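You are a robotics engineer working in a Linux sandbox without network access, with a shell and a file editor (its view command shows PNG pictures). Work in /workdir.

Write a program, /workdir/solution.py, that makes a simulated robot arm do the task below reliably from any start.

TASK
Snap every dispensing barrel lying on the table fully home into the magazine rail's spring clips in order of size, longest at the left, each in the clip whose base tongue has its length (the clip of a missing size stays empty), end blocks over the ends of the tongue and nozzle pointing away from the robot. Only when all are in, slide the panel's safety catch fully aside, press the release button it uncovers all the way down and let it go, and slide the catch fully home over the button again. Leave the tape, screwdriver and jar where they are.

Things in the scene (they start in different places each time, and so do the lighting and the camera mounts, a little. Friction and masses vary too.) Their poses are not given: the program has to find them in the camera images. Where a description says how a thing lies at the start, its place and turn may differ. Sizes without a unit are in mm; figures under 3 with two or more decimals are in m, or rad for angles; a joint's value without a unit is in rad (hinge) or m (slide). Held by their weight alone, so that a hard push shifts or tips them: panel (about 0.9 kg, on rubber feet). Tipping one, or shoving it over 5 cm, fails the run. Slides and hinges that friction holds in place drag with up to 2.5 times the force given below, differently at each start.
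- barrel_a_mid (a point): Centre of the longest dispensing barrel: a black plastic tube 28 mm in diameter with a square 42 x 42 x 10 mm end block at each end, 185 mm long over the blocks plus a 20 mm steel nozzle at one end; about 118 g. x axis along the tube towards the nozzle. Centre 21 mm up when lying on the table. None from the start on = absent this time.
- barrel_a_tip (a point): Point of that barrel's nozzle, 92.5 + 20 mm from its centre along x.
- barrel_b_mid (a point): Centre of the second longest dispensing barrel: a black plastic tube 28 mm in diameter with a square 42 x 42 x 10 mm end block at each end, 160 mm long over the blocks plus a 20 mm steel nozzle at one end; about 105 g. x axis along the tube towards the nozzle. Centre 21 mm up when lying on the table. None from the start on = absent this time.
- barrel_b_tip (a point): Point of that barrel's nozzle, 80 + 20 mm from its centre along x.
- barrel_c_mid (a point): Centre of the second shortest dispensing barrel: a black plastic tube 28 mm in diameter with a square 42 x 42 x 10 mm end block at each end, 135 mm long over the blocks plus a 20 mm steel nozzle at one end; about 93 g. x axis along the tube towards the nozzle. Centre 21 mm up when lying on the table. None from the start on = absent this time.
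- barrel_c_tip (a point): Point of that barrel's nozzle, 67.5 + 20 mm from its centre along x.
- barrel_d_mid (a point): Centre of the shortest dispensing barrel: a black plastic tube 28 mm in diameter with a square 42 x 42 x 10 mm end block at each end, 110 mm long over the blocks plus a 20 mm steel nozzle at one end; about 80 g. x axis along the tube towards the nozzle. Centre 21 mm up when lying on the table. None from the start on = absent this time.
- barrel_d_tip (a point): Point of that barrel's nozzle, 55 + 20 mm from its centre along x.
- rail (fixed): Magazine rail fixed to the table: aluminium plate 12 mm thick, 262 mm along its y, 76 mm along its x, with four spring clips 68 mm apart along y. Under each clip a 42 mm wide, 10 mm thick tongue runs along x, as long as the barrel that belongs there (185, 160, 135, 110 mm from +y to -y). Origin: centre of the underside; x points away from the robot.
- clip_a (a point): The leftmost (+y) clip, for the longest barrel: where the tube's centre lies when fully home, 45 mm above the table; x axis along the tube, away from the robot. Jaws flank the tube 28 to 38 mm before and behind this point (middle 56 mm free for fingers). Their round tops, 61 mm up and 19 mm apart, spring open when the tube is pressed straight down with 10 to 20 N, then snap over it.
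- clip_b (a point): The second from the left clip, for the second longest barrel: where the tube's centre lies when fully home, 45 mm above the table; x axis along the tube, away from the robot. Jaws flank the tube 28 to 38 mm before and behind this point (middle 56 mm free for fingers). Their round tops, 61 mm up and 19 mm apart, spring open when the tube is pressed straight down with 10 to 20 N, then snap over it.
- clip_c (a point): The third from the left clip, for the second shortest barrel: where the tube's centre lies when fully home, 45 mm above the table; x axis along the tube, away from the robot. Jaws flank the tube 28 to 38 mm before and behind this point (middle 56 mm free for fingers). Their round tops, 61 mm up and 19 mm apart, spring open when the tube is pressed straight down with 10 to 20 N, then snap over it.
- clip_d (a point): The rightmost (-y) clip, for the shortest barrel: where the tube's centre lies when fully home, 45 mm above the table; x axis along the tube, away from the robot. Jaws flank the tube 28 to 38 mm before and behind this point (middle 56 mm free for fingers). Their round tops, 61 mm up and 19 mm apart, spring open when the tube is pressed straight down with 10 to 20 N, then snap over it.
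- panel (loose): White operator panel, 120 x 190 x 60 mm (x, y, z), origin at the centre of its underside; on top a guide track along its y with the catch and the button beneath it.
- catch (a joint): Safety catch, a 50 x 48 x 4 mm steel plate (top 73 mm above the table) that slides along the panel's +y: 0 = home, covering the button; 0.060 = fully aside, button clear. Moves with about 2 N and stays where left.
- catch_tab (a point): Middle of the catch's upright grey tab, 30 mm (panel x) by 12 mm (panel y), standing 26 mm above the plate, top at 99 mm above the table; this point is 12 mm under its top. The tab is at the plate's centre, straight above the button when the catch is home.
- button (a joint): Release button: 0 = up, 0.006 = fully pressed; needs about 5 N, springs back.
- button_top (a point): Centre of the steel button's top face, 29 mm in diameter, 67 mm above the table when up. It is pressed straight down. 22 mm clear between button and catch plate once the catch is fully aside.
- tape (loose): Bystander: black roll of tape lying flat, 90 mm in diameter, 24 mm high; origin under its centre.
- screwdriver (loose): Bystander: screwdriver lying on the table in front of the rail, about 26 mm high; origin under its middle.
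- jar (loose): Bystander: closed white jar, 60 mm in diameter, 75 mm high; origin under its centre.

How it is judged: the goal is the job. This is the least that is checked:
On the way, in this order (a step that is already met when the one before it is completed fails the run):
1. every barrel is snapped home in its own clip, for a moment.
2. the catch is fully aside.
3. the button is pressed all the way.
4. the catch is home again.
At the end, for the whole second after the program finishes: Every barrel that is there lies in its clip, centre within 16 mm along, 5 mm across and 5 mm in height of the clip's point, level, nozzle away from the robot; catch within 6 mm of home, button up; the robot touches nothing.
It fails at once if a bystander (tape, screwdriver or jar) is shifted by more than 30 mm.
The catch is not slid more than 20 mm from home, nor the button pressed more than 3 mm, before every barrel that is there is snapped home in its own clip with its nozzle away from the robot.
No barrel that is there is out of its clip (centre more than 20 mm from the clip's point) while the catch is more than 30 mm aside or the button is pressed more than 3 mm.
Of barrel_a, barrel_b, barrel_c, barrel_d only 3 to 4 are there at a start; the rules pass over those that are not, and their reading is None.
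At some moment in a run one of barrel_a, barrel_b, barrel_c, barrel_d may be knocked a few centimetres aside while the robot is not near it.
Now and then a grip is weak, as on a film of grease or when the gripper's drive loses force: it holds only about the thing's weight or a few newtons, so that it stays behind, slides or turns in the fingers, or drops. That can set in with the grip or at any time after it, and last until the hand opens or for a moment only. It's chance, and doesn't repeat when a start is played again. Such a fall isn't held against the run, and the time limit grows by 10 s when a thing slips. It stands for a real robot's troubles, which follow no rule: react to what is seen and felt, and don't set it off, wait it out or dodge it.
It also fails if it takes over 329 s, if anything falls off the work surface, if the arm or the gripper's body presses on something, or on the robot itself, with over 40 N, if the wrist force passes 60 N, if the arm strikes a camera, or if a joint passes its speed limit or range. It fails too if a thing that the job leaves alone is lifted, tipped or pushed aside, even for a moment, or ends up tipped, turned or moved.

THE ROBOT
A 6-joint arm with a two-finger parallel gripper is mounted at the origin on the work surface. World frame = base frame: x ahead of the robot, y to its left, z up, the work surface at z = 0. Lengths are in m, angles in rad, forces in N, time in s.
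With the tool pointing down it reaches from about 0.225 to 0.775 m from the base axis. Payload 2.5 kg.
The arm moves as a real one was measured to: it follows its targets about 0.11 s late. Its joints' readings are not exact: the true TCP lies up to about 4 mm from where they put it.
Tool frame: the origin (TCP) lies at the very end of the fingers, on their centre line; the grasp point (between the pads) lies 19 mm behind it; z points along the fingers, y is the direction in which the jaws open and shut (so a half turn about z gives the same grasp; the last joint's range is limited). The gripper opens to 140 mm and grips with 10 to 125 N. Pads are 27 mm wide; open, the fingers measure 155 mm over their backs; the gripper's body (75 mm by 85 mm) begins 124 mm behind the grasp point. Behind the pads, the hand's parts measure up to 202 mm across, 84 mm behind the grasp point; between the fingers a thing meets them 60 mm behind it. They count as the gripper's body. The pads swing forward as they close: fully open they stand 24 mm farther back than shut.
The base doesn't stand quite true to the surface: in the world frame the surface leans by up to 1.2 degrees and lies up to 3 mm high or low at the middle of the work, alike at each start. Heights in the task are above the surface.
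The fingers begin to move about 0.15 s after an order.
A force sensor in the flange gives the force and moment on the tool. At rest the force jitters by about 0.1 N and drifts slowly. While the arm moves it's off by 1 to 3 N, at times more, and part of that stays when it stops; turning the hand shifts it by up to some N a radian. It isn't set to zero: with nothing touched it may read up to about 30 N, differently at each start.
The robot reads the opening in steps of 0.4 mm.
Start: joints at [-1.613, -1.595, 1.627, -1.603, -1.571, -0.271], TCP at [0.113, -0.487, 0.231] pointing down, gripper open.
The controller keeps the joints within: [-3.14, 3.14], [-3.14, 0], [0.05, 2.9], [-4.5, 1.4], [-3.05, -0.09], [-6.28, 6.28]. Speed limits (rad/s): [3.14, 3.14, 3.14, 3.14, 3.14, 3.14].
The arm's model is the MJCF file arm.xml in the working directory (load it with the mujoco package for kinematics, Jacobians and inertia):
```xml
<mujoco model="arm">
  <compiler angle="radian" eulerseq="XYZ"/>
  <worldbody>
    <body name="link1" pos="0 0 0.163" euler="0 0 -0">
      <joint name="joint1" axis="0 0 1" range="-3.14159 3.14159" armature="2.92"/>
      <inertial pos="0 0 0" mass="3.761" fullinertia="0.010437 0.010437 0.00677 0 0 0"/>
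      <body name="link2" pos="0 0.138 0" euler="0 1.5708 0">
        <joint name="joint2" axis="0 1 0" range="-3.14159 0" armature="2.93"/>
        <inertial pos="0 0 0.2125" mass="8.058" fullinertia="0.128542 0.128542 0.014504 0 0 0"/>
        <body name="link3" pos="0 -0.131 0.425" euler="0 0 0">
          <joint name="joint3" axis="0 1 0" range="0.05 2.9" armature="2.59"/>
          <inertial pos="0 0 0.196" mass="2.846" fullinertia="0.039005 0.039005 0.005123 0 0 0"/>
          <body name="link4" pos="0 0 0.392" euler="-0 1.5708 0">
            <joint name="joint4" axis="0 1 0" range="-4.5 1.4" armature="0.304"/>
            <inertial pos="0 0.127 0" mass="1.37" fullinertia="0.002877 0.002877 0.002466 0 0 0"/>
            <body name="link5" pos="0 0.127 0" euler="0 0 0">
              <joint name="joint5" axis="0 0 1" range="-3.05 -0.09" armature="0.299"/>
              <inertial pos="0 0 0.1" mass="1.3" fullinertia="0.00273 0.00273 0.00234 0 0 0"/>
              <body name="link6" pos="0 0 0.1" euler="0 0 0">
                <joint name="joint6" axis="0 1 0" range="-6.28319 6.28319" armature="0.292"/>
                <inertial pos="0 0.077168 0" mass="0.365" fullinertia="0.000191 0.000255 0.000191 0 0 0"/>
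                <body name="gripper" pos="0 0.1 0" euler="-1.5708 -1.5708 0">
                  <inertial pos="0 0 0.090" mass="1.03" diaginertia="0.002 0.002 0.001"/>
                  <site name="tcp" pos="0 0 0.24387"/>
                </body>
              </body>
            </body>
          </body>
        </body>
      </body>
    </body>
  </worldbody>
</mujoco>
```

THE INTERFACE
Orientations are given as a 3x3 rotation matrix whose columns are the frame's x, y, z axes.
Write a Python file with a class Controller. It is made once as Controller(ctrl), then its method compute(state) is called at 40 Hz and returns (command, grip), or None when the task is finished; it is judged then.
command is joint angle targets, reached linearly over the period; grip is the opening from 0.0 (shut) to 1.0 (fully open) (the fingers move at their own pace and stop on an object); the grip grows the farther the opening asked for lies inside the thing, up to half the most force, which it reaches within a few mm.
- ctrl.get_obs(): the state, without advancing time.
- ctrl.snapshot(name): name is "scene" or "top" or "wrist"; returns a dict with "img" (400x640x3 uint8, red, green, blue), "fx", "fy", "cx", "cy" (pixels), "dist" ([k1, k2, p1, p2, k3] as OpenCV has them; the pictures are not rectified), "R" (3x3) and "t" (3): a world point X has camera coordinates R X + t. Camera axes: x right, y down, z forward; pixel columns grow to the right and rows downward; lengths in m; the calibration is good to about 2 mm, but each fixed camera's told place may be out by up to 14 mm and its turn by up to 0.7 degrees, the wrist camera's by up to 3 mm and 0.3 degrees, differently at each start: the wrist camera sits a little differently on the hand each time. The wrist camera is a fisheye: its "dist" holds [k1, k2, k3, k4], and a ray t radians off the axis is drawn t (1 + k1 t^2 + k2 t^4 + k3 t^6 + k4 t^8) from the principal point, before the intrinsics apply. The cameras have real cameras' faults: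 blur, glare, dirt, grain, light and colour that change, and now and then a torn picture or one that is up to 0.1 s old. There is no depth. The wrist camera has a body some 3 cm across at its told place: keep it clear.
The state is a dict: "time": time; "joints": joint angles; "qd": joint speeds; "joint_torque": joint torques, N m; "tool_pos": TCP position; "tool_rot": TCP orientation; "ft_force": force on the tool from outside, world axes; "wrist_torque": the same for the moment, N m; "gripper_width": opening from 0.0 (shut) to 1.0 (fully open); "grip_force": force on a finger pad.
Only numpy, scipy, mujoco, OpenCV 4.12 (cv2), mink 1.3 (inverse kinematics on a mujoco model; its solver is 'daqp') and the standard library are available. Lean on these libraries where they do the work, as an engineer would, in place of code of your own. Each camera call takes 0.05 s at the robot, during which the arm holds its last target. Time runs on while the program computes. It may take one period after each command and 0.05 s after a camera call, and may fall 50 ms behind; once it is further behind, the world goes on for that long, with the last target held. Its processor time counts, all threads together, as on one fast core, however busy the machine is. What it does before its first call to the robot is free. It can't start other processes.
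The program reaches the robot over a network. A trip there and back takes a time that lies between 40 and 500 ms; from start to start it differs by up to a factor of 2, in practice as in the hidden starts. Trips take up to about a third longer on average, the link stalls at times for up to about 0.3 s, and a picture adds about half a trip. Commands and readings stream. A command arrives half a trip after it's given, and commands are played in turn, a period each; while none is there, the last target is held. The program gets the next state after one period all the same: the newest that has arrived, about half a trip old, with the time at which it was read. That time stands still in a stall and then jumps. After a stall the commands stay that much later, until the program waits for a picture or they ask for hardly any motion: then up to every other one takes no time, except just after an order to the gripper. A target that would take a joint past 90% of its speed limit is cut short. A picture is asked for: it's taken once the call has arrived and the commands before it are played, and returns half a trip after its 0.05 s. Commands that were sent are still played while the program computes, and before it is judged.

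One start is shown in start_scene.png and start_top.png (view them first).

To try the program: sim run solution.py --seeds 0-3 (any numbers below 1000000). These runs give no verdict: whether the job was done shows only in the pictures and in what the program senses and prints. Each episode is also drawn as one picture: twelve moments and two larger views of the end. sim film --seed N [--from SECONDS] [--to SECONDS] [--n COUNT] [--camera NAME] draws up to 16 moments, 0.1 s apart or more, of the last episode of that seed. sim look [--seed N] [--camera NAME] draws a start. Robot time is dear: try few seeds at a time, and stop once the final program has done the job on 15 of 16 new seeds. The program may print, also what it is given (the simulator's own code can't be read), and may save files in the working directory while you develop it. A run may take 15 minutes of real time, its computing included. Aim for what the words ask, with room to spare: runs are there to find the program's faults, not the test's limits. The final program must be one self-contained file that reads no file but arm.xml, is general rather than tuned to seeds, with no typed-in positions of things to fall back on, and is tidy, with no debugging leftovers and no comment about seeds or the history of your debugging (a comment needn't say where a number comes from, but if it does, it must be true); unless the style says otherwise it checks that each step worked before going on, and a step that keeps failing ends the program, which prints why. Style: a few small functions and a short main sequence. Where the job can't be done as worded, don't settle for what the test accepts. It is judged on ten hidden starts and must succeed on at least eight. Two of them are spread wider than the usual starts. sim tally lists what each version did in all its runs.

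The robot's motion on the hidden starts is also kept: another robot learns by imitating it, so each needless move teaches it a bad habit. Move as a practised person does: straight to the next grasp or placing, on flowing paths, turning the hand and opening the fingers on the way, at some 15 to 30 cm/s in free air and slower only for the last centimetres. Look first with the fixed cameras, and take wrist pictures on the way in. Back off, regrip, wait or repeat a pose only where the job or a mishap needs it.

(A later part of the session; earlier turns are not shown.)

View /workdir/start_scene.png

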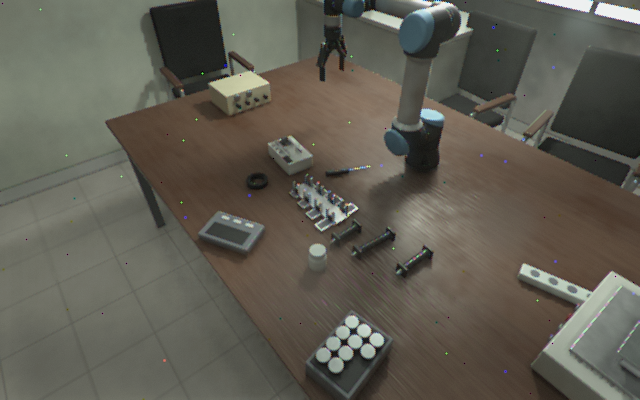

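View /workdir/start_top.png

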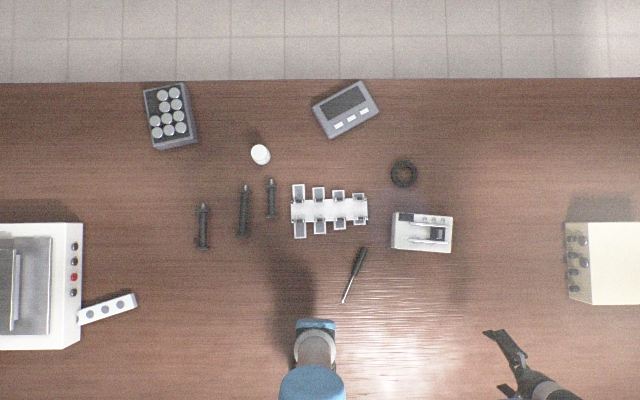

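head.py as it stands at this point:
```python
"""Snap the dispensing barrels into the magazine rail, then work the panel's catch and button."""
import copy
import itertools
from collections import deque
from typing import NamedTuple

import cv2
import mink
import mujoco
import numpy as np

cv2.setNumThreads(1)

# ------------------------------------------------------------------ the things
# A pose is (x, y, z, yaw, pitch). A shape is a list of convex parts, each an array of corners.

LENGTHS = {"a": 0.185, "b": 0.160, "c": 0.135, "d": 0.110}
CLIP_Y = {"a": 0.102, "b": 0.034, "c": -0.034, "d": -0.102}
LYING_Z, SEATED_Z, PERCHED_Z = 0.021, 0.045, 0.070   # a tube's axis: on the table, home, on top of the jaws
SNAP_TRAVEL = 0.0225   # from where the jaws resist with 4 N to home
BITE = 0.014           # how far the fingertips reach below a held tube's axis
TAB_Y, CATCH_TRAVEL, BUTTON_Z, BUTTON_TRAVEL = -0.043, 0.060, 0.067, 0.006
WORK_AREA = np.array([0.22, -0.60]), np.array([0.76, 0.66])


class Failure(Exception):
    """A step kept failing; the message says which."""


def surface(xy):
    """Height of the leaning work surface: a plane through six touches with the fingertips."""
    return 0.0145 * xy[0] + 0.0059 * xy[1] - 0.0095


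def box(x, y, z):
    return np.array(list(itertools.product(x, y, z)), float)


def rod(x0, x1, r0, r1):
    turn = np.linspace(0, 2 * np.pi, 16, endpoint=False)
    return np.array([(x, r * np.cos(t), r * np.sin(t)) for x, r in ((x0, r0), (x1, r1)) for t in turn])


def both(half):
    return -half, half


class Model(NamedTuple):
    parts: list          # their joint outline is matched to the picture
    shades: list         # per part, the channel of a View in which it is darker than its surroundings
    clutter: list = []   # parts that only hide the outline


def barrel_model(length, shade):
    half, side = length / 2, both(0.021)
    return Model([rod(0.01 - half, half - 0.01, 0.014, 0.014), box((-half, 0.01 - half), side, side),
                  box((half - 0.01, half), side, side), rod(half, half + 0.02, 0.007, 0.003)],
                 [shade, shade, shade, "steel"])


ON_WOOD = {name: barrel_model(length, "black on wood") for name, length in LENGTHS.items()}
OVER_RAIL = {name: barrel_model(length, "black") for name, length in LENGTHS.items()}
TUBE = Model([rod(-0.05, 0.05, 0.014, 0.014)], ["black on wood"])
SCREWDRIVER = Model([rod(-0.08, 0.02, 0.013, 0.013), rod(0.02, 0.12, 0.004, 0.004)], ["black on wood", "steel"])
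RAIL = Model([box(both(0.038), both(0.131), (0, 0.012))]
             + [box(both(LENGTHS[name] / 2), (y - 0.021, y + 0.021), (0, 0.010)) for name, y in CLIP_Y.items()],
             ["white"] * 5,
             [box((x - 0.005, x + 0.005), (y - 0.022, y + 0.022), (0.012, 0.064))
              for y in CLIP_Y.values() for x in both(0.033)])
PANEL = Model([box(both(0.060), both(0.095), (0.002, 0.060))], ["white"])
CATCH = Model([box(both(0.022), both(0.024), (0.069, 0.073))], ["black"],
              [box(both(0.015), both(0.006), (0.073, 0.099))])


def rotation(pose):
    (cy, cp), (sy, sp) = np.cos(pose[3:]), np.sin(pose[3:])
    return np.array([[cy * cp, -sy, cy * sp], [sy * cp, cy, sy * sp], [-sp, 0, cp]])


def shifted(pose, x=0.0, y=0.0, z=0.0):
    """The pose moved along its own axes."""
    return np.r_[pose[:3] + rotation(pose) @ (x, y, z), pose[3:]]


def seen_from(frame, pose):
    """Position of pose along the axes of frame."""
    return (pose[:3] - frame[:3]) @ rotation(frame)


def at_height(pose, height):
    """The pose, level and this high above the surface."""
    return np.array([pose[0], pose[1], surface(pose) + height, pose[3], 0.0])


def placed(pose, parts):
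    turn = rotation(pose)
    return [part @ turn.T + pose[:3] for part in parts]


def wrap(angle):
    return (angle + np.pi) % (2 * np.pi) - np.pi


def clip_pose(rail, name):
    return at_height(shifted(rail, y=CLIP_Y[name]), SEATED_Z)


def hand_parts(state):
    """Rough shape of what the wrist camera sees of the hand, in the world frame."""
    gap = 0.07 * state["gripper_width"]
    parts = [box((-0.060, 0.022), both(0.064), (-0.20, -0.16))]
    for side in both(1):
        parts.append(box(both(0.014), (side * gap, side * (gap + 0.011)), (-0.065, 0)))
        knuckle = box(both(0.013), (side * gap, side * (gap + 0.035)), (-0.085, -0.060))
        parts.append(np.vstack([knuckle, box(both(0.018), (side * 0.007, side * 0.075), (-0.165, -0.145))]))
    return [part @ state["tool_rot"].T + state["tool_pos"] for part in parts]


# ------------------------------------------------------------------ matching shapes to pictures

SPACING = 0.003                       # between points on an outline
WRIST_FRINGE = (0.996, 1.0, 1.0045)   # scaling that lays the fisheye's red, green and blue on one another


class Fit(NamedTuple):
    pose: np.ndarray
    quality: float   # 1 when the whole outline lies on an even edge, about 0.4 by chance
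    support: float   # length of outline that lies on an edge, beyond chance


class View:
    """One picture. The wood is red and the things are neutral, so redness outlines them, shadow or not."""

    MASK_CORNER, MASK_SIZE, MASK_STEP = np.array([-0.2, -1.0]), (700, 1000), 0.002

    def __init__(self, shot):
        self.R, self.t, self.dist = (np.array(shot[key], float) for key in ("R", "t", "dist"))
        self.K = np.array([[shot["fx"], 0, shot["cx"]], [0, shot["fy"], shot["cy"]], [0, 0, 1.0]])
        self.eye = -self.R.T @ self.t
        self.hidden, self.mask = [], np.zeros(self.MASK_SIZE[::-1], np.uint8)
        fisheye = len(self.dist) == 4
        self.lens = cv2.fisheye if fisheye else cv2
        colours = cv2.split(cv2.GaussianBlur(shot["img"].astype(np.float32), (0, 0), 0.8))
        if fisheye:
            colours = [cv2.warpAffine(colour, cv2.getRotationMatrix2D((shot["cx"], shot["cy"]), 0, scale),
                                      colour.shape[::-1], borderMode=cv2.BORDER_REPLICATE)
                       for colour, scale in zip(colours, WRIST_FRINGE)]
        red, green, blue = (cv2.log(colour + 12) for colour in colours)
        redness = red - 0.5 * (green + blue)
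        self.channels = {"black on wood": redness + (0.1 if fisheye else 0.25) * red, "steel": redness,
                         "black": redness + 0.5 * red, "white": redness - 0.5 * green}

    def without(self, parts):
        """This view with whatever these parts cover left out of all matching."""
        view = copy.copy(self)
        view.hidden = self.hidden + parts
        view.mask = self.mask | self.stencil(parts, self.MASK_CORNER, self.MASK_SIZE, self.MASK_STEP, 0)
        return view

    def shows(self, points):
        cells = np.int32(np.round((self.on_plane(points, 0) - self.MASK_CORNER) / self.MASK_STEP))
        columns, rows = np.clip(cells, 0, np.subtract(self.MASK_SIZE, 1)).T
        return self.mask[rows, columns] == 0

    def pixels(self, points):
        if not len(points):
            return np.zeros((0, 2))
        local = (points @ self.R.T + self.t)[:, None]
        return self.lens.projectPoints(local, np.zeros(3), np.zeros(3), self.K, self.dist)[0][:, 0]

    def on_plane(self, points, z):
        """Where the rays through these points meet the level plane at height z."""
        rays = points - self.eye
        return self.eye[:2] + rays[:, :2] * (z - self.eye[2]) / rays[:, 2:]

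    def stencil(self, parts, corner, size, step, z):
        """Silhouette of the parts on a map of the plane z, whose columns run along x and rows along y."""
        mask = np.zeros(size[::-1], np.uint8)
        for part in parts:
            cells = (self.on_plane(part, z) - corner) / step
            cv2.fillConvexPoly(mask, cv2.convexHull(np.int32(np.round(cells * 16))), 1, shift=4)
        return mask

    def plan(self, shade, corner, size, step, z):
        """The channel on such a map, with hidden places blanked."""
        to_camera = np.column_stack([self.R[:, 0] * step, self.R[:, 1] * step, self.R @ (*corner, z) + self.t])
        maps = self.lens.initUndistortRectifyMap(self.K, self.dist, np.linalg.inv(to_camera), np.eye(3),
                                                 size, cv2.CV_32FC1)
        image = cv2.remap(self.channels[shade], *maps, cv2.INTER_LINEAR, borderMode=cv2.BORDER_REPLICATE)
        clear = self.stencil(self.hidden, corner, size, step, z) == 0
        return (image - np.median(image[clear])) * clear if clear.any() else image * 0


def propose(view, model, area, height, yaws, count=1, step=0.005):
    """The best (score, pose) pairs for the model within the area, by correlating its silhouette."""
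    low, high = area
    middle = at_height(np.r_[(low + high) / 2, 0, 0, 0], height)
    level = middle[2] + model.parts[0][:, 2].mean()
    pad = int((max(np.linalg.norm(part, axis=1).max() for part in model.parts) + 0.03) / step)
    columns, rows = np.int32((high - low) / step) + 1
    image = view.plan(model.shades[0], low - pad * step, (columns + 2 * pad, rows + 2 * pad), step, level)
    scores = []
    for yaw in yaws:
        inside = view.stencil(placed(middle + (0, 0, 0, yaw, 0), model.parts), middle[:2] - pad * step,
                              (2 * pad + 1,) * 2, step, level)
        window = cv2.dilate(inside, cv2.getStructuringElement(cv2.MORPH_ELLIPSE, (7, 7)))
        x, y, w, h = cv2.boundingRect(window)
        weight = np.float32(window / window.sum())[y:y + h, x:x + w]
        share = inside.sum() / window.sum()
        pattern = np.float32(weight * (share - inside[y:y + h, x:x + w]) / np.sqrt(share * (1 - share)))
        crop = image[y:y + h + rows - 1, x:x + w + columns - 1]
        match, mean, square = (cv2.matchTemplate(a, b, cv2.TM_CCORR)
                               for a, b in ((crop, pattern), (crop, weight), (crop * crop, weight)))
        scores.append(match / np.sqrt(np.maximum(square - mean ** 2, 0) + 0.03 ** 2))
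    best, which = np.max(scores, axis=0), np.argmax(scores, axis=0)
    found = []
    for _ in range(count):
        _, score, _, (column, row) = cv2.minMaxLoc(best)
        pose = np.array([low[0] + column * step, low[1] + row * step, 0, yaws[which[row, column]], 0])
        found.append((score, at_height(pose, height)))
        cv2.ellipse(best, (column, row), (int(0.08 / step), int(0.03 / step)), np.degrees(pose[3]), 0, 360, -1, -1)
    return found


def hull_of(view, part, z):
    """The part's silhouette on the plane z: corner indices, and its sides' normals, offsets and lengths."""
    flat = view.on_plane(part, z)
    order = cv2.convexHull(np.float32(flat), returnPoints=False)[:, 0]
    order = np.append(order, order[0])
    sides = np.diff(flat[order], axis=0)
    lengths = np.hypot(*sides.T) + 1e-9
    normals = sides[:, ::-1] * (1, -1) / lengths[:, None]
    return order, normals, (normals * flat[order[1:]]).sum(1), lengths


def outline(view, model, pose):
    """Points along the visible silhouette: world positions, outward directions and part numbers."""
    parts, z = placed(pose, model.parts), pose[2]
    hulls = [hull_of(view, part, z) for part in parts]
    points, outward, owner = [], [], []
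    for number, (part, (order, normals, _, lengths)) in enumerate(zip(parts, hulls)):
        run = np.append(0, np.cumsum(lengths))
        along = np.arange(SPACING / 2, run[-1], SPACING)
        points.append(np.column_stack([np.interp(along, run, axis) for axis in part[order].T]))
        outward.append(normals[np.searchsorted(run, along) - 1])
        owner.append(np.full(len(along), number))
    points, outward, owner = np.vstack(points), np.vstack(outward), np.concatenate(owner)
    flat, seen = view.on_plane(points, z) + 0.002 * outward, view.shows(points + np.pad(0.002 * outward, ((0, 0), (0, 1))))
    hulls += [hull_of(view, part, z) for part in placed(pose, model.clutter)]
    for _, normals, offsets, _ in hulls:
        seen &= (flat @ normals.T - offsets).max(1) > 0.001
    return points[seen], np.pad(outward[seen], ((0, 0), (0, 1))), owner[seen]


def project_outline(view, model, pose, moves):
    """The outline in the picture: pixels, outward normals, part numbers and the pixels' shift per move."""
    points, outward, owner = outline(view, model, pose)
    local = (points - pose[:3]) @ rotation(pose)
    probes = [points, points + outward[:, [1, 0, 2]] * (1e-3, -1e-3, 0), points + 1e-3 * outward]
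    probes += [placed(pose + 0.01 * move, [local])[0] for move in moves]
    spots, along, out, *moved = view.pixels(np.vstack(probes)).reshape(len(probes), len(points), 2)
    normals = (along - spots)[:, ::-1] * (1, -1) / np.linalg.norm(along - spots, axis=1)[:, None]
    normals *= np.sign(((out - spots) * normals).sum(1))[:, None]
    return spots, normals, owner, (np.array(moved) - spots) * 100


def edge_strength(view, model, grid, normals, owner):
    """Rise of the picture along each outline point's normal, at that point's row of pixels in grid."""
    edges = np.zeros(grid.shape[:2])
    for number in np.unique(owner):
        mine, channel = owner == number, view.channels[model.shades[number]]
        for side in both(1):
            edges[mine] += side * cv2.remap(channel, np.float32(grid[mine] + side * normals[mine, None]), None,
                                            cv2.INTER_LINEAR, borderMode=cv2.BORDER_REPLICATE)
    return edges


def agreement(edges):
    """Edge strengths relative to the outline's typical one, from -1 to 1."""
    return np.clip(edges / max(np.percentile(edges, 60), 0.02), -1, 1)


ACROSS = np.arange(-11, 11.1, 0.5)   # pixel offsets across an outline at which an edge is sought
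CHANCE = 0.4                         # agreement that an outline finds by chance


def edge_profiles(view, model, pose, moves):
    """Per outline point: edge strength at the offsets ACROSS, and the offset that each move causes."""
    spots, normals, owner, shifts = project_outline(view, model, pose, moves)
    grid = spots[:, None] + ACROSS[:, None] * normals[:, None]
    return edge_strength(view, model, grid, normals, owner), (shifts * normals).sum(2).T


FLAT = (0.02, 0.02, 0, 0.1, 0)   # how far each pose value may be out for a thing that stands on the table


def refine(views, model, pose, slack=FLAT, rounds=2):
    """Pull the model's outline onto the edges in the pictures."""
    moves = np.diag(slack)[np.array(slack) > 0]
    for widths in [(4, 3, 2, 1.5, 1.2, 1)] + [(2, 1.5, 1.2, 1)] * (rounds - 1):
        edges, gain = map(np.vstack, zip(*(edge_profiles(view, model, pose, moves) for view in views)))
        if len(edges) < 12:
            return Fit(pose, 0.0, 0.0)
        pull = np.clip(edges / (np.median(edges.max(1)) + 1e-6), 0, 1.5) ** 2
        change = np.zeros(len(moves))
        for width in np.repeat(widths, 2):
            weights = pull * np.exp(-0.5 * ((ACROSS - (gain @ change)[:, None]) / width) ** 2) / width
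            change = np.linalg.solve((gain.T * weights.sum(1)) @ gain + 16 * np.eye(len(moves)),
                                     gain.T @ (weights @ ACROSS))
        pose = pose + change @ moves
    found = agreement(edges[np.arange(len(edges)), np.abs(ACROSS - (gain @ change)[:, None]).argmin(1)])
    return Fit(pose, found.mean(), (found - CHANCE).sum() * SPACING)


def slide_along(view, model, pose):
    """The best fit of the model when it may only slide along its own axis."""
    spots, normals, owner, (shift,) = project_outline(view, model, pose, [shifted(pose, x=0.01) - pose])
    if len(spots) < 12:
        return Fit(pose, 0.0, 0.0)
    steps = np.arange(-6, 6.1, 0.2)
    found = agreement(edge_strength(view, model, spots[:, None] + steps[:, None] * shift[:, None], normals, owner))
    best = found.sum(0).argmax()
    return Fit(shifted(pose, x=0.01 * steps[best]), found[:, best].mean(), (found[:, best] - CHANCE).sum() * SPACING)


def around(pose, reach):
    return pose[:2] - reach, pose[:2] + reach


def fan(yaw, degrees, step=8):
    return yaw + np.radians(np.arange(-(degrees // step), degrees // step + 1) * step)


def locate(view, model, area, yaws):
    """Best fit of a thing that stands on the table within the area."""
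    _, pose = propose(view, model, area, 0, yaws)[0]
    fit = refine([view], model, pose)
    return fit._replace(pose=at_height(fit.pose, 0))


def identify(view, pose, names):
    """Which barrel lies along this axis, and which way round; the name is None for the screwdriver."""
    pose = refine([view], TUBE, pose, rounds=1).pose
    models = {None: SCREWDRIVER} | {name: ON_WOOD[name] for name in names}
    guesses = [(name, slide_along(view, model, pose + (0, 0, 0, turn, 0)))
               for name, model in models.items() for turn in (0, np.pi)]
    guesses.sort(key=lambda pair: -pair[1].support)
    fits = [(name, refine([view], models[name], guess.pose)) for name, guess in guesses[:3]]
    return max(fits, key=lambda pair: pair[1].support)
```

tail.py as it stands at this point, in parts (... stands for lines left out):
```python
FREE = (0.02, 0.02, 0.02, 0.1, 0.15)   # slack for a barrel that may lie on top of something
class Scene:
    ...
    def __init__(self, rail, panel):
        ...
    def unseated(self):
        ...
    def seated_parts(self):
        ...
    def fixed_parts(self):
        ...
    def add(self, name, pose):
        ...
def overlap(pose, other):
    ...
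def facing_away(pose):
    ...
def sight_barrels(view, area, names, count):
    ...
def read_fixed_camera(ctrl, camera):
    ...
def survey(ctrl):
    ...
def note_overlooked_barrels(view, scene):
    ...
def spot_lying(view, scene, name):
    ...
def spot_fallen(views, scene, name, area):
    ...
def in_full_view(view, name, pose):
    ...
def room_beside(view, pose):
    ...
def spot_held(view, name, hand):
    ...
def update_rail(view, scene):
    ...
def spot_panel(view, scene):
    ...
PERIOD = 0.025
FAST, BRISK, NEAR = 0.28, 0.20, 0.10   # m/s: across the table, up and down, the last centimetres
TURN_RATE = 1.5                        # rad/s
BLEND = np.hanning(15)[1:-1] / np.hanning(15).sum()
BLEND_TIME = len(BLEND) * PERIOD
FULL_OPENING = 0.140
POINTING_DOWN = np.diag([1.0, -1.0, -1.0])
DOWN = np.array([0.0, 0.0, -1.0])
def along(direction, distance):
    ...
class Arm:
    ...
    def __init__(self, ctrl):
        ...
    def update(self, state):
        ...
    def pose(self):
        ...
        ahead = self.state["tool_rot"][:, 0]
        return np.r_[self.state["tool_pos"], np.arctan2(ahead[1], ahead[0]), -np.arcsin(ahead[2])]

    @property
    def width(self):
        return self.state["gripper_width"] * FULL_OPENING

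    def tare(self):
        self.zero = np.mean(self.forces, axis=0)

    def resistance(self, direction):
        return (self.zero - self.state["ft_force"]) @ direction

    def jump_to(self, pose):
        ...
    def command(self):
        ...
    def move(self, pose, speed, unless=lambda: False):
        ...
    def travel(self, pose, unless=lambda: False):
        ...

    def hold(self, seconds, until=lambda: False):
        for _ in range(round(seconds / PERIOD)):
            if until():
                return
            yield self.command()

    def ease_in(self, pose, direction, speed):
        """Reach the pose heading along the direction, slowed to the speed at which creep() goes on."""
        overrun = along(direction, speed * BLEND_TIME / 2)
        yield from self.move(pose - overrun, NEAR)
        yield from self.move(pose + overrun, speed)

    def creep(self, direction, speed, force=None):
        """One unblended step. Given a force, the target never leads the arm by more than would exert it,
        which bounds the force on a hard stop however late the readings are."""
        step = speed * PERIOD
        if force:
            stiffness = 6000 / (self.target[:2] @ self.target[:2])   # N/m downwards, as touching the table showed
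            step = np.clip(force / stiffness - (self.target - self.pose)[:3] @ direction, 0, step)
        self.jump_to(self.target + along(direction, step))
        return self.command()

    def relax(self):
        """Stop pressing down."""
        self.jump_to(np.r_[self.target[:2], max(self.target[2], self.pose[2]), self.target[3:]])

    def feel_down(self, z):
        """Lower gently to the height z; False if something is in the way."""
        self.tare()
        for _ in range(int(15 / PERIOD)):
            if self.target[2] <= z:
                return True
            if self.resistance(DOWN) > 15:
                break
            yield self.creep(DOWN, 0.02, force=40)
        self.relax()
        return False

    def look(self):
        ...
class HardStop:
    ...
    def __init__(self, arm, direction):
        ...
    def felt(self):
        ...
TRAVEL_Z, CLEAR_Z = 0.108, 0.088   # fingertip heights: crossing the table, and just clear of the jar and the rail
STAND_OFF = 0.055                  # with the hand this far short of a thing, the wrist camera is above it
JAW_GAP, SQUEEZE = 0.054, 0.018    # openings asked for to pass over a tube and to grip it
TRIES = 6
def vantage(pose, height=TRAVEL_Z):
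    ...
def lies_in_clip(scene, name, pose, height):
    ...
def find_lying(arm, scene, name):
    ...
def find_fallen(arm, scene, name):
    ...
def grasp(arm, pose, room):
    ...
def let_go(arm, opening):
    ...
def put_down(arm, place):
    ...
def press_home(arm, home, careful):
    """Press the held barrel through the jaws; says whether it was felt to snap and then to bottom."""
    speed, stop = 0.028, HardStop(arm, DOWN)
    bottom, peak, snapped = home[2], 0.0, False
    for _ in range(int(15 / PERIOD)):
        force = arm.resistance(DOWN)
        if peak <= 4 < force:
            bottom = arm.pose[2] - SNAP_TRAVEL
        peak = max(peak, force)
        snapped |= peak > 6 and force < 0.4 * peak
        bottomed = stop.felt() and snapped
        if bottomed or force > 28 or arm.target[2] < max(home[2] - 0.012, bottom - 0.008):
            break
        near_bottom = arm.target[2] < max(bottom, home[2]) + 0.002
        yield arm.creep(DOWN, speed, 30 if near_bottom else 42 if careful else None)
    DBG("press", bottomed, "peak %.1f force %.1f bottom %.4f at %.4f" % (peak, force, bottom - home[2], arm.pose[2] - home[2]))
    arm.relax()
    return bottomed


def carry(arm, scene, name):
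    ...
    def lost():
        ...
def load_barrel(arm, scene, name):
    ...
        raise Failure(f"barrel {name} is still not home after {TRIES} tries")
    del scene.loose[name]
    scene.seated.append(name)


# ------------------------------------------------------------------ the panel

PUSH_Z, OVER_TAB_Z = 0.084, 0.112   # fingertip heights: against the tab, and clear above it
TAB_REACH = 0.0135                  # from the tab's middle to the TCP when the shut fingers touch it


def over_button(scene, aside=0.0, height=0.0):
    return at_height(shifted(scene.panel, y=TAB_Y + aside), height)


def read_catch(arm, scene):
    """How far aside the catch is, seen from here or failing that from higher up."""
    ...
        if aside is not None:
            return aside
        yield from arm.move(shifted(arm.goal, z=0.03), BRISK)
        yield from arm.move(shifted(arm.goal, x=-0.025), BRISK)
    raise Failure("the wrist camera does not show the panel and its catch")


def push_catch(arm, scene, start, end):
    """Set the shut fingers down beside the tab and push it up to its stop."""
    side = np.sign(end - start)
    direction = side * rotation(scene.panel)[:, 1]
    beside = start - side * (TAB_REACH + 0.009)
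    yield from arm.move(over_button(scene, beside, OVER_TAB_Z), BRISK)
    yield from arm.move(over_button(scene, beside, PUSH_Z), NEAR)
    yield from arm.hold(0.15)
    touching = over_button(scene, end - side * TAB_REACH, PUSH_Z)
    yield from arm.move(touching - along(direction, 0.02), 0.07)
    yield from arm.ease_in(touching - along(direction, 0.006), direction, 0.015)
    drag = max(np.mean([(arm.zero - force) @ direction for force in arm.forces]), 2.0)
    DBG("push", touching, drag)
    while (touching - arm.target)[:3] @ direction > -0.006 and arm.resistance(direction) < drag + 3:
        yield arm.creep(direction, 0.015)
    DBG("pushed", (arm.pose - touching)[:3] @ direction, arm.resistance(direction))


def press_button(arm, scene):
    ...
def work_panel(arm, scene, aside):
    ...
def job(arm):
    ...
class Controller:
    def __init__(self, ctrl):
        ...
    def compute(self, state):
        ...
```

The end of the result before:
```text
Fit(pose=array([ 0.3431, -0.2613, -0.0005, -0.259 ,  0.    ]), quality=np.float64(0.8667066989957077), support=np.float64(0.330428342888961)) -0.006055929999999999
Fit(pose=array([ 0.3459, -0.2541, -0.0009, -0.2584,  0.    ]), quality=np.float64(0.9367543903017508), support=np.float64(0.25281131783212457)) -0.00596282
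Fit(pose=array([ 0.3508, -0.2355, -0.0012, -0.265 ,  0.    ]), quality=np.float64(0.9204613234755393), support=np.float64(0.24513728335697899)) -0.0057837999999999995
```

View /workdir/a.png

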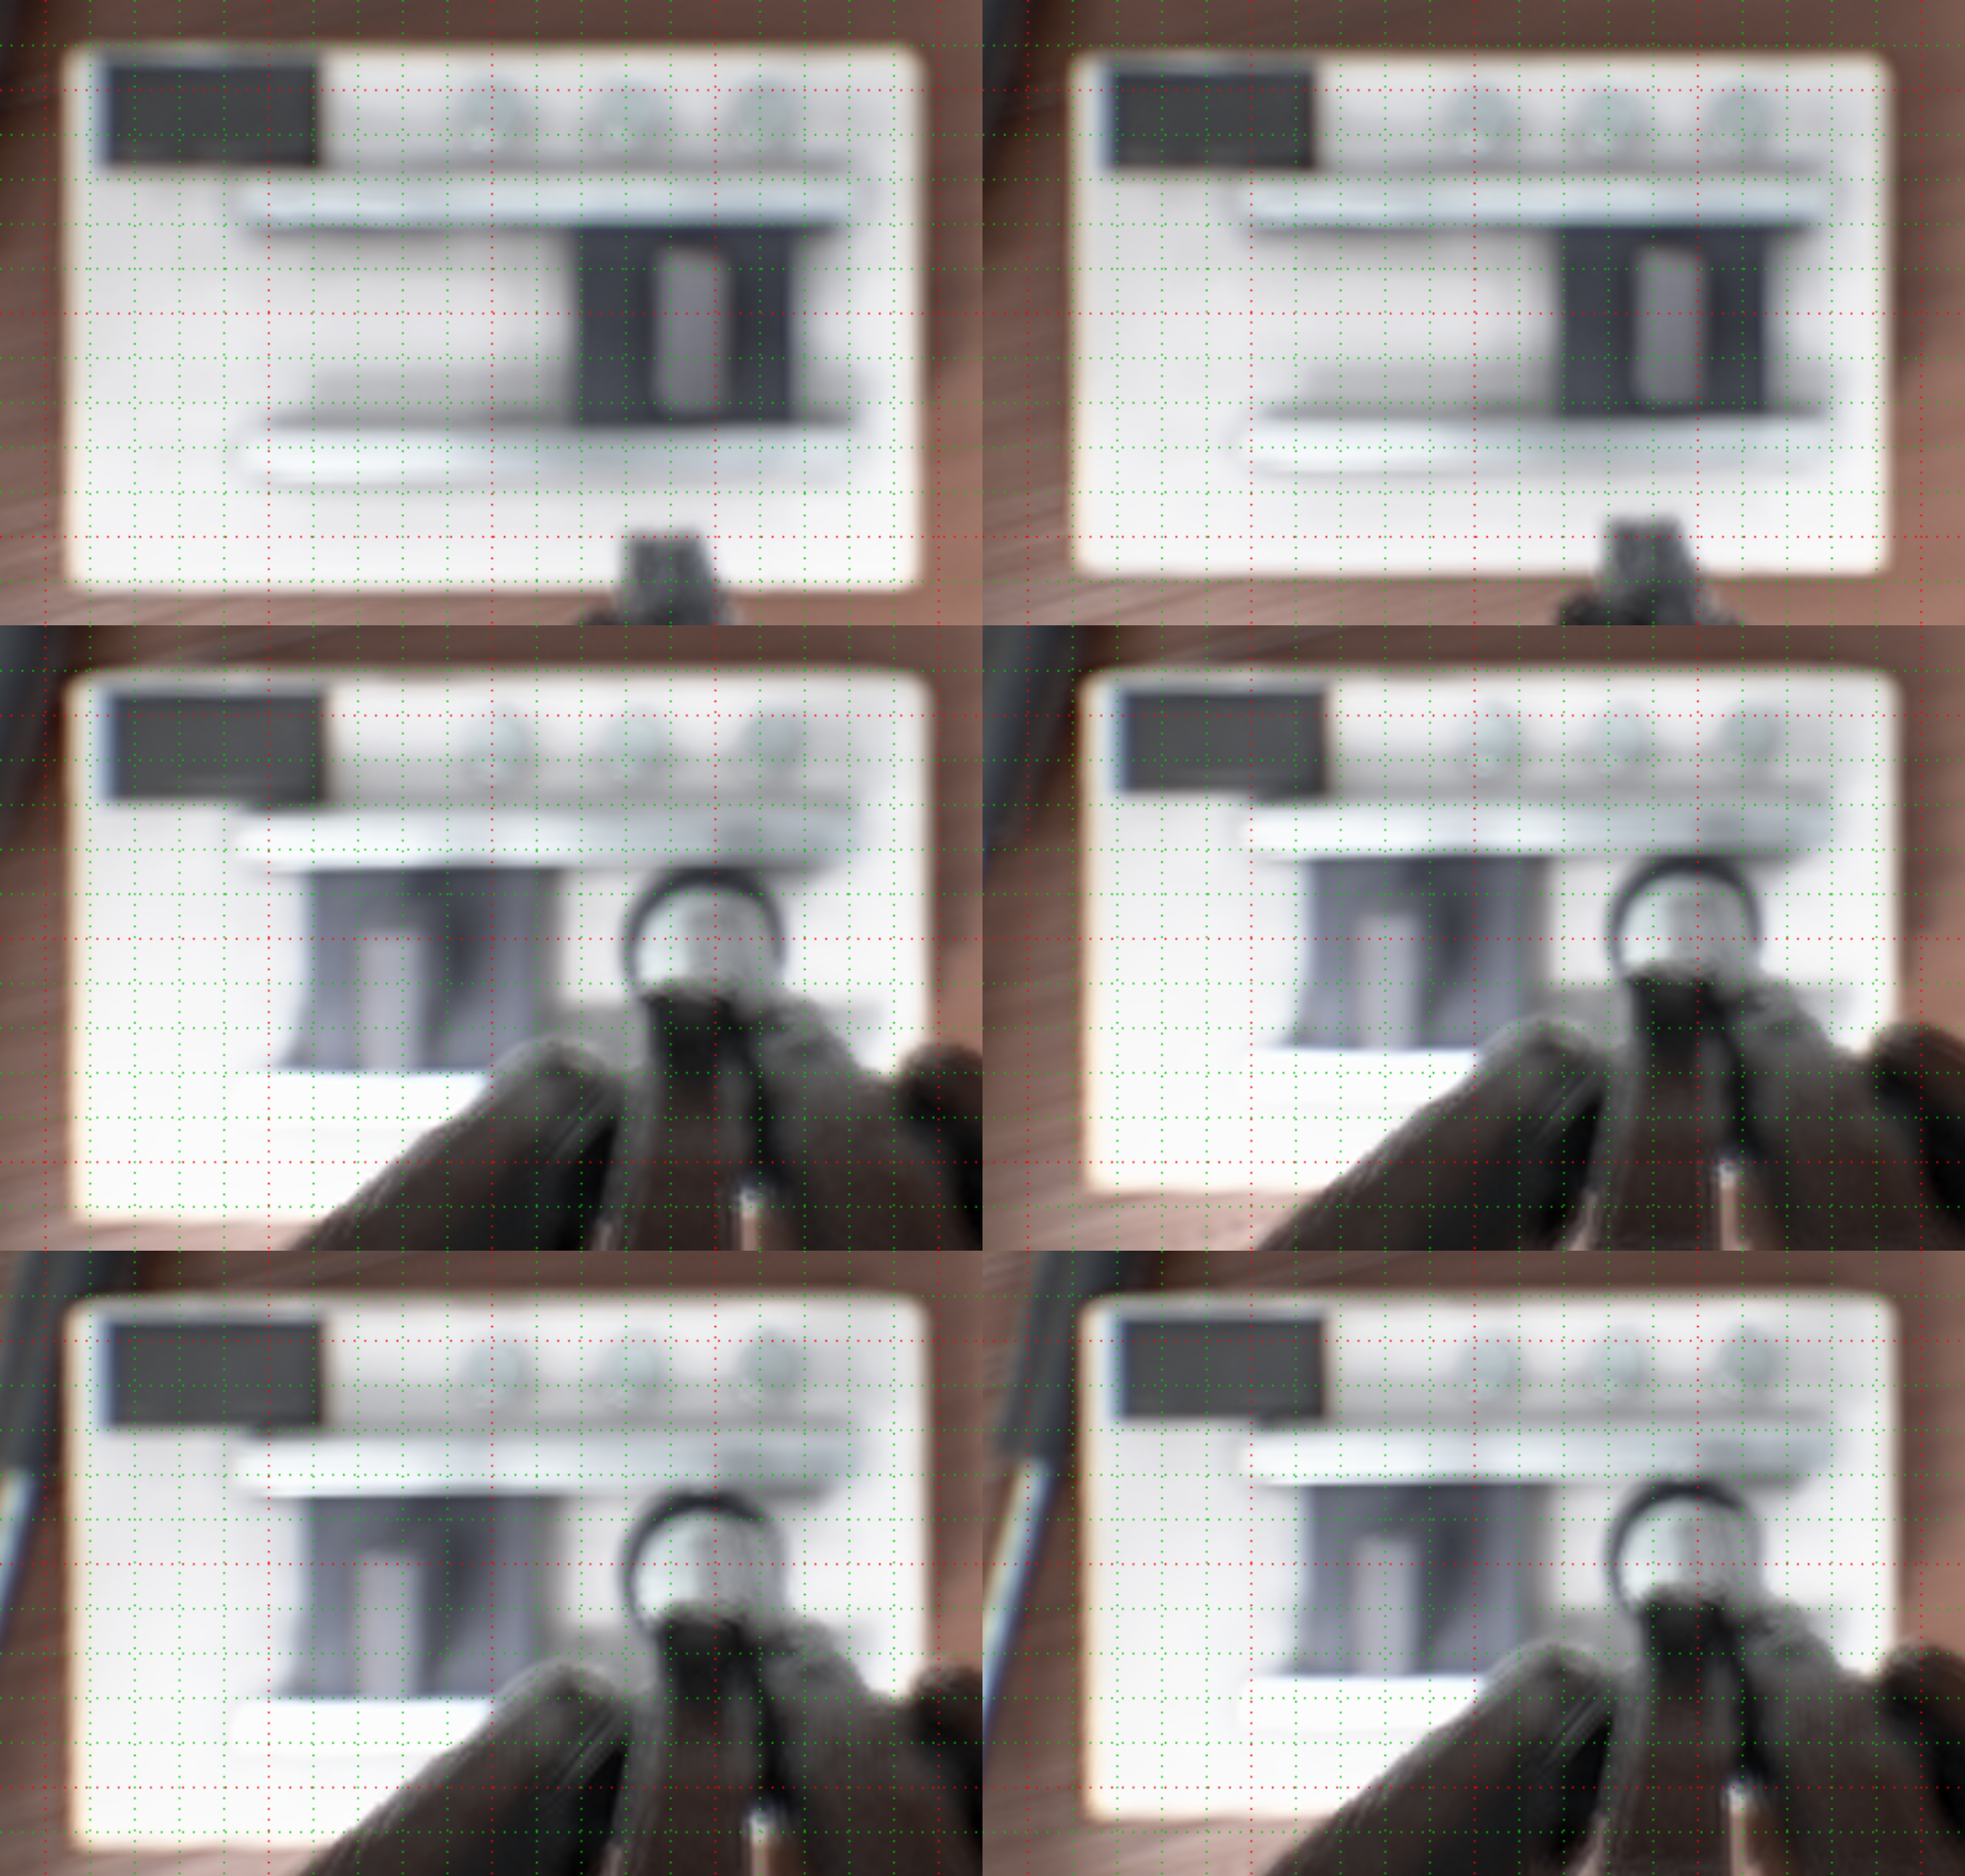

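```bash
cd /workdir; python - <<'E'
s=open('head.py').read()
s=s.replace("TAB_Y, CATCH_TRAVEL, BUTTON_Z, BUTTON_TRAVEL = -0.043, 0.060, 0.067, 0.006","BUTTON_Y, BUTTON_Z, BUTTON_TRAVEL = -0.045, 0.067, 0.006   # on the panel; y as measured in wrist pictures\nPLATE_Z, CATCH_TRAVEL = 0.073, 0.060")
s=s.replace('''    """Pull the model's outline onto the edges in the pictures."""''','''    """Pull the model's outline onto the edges in the pictures, allowing for blur that swells it evenly."""''')
s=s.replace('''        pull = np.clip''','''        gain = np.column_stack([gain, np.full(len(gain), 0.5)])
        pull = np.clip''')
s=s.replace("change = np.zeros(len(moves))","change = np.zeros(len(moves) + 1)").replace("16 * np.eye(len(moves))","16 * np.eye(len(change))").replace("change @ moves","change[:-1] @ moves")
open('head.py','w').write(s)
s=open('tail.py').read().replace("TAB_Y","BUTTON_Y")
s=s.replace('''            stiffness = 6000 / (self.target[:2] @ self.target[:2])   # N/m downwards, as touching the table showed
            step = np.clip(force / stiffness -''','''            step = np.clip(force / self.stiffness -''')
s=s.replace('''    def tare(self):''','''    @property
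    def stiffness(self):
        """N/m when pressing down, as touching the table at several reaches showed."""
        return 6000 / (self.target[:2] @ self.target[:2])

    def tare(self):''')
s=s.replace('''    def relax(self):
        """Stop pressing down."""
        self.jump_to(np.r_[self.target[:2], max(self.target[2], self.pose[2]), self.target[3:]])''','''    def lean(self, force):
        """Press with this force on what the hand has come down on."""
        self.jump_to(np.r_[self.target[:2], self.pose[2] - force / self.stiffness, self.target[3:]])''')
s=s.replace("self.relax()","self.lean(0)").replace("arm.relax()","arm.lean(0)")
a=s.index("PUSH_Z, OVER");b=s.index("def over_button")
s=s[:a]+'''OVER_TAB_Z = 0.112   # fingertip height that clears the tab
BESIDE_TAB = 0.020   # from the tab's middle to where the shut fingers come down on the plate


'''+s[b:]
a=s.index("def push_catch");b=s.index("def job")
s=s[:a]+'''def slide_catch(arm, scene, start, end):
    """Slide the catch to its stop with the shut fingers on its plate, behind the tab. They lean on the plate
    because the catch may drag harder than the panel's feet hold."""
    side = np.sign(end - start)
    direction = side * rotation(scene.panel)[:, 1]
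    behind = over_button(scene, start - side * BESIDE_TAB)
    yield from arm.move(at_height(behind, OVER_TAB_Z), BRISK)
    yield from arm.ease_in(at_height(behind, PLATE_Z + 0.004), DOWN, 0.012)
    while arm.resistance(DOWN) < 5:
        if arm.target[2] < behind[2] + PLATE_Z - 0.005:
            yield from arm.move(at_height(behind, OVER_TAB_Z), NEAR)
            return
        yield arm.creep(DOWN, 0.012, force=25)
    DBG("plate", arm.pose[2] - behind[2])
    arm.lean(10)
    stop = at_height(over_button(scene, end - side * BESIDE_TAB), arm.target[2] - behind[2])
    direction = (stop - arm.target)[:3] / np.linalg.norm((stop - arm.target)[:3]) if abs(end - start) > 0.01 else direction
    yield from arm.ease_in(stop - along(direction, 0.002), direction, 0.015, approach=0.07)
    drag = np.mean([(arm.zero - force) @ direction for force in arm.forces])
    DBG("slid", drag, arm.resistance(DOWN))
    for beyond in np.arange(-0.002, 0.013, 0.015 * PERIOD):
        if beyond > 0.002 and arm.resistance(direction) > drag + 3:
            break
        yield arm.creep(direction, 0.015)
    DBG("stop", beyond, arm.resistance(direction), arm.resistance(DOWN))
    yield from arm.move(arm.goal + along(DOWN, -0.008), 0.06)


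def press_button(arm, scene):
    """Press the button until it bottoms and let it go; says whether it went all the way down."""
    top, stop = over_button(scene, height=BUTTON_Z), HardStop(arm, DOWN)
    yield from arm.move(at_height(top, arm.goal[2] - top[2] + BUTTON_Z), NEAR)
    yield from arm.ease_in(top + along(DOWN, 0.001), DOWN, 0.015)
    for _ in range(int(8 / PERIOD)):
        bottomed = stop.felt() and arm.resistance(DOWN) > 11
        if bottomed or arm.resistance(DOWN) > 22 or arm.target[2] < top[2] - BUTTON_TRAVEL - 0.006:
            break
        yield arm.creep(DOWN, 0.015, force=28)
    depth = top[2] - arm.pose[2]
    DBG("button", bottomed, depth, arm.resistance(DOWN))
    yield from arm.move(at_height(arm.goal, OVER_TAB_Z), NEAR)
    return bottomed and depth > BUTTON_TRAVEL - 0.004


def work_panel(arm, scene, aside):
    for _ in range(3):
        yield from slide_catch(arm, scene, min(aside, CATCH_TRAVEL - 0.005), CATCH_TRAVEL)
        yield from arm.move(over_button(scene, height=PLATE_Z + 0.008), NEAR)
        aside = yield from read_catch(arm, scene)
        if aside > CATCH_TRAVEL - 0.005:
            break
        yield from arm.move(at_height(arm.goal, OVER_TAB_Z), BRISK)
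    else:
        raise Failure("the catch will not slide fully aside")
    for _ in range(3):
        if (yield from press_button(arm, scene)):
            break
    else:
        raise Failure("the button will not go all the way down")
    aside = CATCH_TRAVEL
    for _ in range(3):
        yield from slide_catch(arm, scene, aside, 0.0)
        yield from arm.move(at_height(arm.goal, OVER_TAB_Z), NEAR)
        aside = yield from read_catch(arm, scene)
        if aside < 0.004:
            return
    raise Failure("the catch will not slide home")


'''+s[b:]
s=s.replace("def ease_in(self, pose, direction, speed):","def ease_in(self, pose, direction, speed, approach=NEAR):").replace("self.move(pose - overrun, NEAR)","self.move(pose - overrun, approach)")
open('tail.py','w').write(s)
E
cat head.py tail.py devtail.py > dev.py; sim run dev.py --seeds 11,12
```

```text
seed 11: ran (59.01 s, 0.56 s of it while the program computed)
  peaks (forces smoothed over 0.04 s; joint_speed as a share of its limit): {'wrist_N': 22.18, 'joint_speed': 0.57}
  printed:
    data/run_217187805229.pkl
    0.0 [ 0.6091 -0.0261 -0.0008 -0.1374  0.    ] [ 0.4918 -0.3095 -0.0042 -0.334   0.    ] {'c': array([0.4126, 0.1279, 0.0183, 0.2389, 0.    ]), 'b': array([0.437 , 0.2918, 0.0195, 3.636 , 0.    ]), 'a': array([0.4906, 0.2187, 0.0201, 0.3215, 0.    ]), 'd': array([ 0.4903,  0.4345,  0.0213, -0.0126,  0.    ])}
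    3.7 lying a a Fit([0.4973 0.2206 0.02   0.3007 0.    ] q0.78 s0.196)
    5.2 grip 0.0245 61.7287 0.0440
    6.8 held [-0.0012  0.0008  0.014 ] [-0.0074  0.    ] 0.7100 rail Fit([ 0.6202 -0.0264 -0.0007 -0.1413  0.    ] q0.87 s0.410)
    8.9 press True peak 9.3 force 5.8 bottom 0.0067 at 0.0069
    11.6 lying b b Fit([0.4412 0.2949 0.0197 6.7218 0.    ] q0.82 s0.197)
    14.8 grip 0.0245 61.7245 0.0440
    16.9 held [-0.0054  0.001   0.014 ] [-0.0107  0.    ] 0.7200 rail Fit([ 0.6199 -0.0256 -0.0007 -0.1395  0.    ] q0.85 s0.347)
    19.1 press True peak 9.6 force 9.6 bottom -0.0002 at 0.0004
    21.3 lying c c Fit([0.4204 0.1298 0.0184 0.2682 0.    ] q0.77 s0.158)
    22.8 grip 0.0245 61.1168 0.0440
    Barrel c slipped from the fingers.
    24.0 fallen c Fit([ 0.4206  0.1292  0.018   0.2768 -0.1361] q0.78 s0.159)
    30.7 grip 0.0245 61.5837 0.0440
    32.6 held [0.0008 0.0006 0.014 ] [-0.0073  0.    ] 0.6400 rail Fit([ 0.6198 -0.0248 -0.0007 -0.1394  0.    ] q0.84 s0.274)
    35.2 press True peak 20.0 force 20.0 bottom 0.0040 at 0.0029
    38.2 lying d d Fit([ 0.5019  0.4353  0.0214 -0.0596  0.    ] q0.83 s0.157)
    39.7 grip 0.0245 62.5295 0.0440
    42.7 held [-0.0005  0.0008  0.014 ] [-0.0115  0.    ] 0.6800 rail Fit([ 0.6194 -0.0238 -0.0007 -0.1347  0.    ] q0.75 s0.147)
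    44.9 press True peak 8.1 force 6.9 bottom 0.0004 at 0.0005
    47.2 panel Fit([ 0.5012 -0.3051 -0.004  -0.3344  0.    ] q0.87 s0.349) [-0.0011 -0.0418  0.    ] 0.8221 0.0988
    48.9 plate 0.0731
    50.0 slid 1.4921 5.9901
    50.3 stop 0.0029 5.3665 4.9960
    51.5 panel Fit([ 0.5024 -0.3048 -0.004  -0.3393  0.    ] q0.86 s0.217) [-0.0026  0.0135  0.    ] 0.7226 0.0542
    52.8 button True 0.0060 13.0378
    55.2 plate 0.0731
    56.3 slid 1.4280 7.3673
    56.6 stop 0.0025 4.5787 8.8569
    57.7 panel Fit([ 0.5021 -0.3047 -0.004  -0.3393  0.    ] q0.89 s0.233) [-0.0017 -0.045   0.    ] 0.8533 0.0612
    Done: barrels a, b, c, d are home, the button was pressed and the catch is shut.
seed 12: ran (41.9 s, 0.75 s of it while the program computed)
  peaks (forces smoothed over 0.04 s; joint_speed as a share of its limit): {'wrist_N': 20.03, 'joint_speed': 0.29}
  printed:
    data/run_217187800997.pkl
    0.0 [ 0.6173  0.0277 -0.0004 -0.1029  0.    ] [ 0.4497 -0.2781 -0.0046 -0.1027  0.    ] {'b': array([0.4113, 0.4102, 0.0197, 6.4888, 0.    ]), 'a': array([0.4371, 0.2636, 0.0198, 0.4672, 0.    ]), 'd': array([0.4288, 0.5035, 0.0206, 0.7694, 0.    ])}
    4.0 lying a a Fit([0.4308 0.2592 0.0193 0.4328 0.    ] q0.83 s0.229)
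    5.5 grip 0.0245 58.6386 0.0440
    7.2 held [-0.0013  0.0022  0.014 ] [-0.004  0.   ] 0.7200 rail Fit([ 0.6157  0.0192 -0.0005 -0.0982  0.    ] q0.80 s0.336)
    9.4 press True peak 10.8 force 10.8 bottom -0.0000 at 0.0002
    11.9 lying b b Fit([0.4014 0.3994 0.0197 6.4871 0.    ] q0.83 s0.206)
    13.3 grip 0.0245 58.1930 0.0440
    15.7 held [-0.002   0.0024  0.014 ] [-0.0044  0.    ] 0.7000 rail Fit([ 0.6154  0.0205 -0.0005 -0.096   0.    ] q0.81 s0.323)
    17.9 press True peak 11.0 force 11.0 bottom -0.0000 at 0.0004
    20.7 lying d d Fit([0.4211 0.4973 0.0206 0.7299 0.    ] q0.86 s0.168)
    22.1 grip 0.0245 57.5955 0.0440
    25.2 held [-0.0015  0.0022  0.014 ] [-0.0037  0.    ] 0.6800 rail Fit([ 0.6155  0.0222 -0.0005 -0.0928  0.    ] q0.76 s0.189)
    27.4 press True peak 10.2 force 10.2 bottom 0.0003 at 0.0006
    29.8 panel Fit([ 0.4505 -0.2865 -0.0047 -0.0933  0.    ] q0.88 s0.338) [-0.0008 -0.0444  0.    ] 0.8226 0.0989
    31.5 plate 0.0731
    32.6 slid 2.8166 5.0330
    33.2 stop 0.0066 8.0258 2.7199
    34.3 panel Fit([ 0.4504 -0.2837 -0.0046 -0.0941  0.    ] q0.91 s0.239) [-0.0018  0.0142  0.    ] 0.8121 0.0692
    35.7 button True 0.0059 11.7743
    38.1 plate 0.0732
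    39.3 slid 2.2625 7.9816
    39.6 stop 0.0025 6.8900 8.6385
    40.6 panel Fit([ 0.4507 -0.2837 -0.0046 -0.0956  0.    ] q0.91 s0.239) [-0.0019 -0.0454  0.    ] 0.8489 0.0606
    Done: barrels a, b, d are home, the button was pressed and the catch is shut.
seed 11 drawn, picture: /workdir/pics/film_18_11.png
seed 12 drawn, picture: /workdir/pics/film_18_12.png
2 run
```

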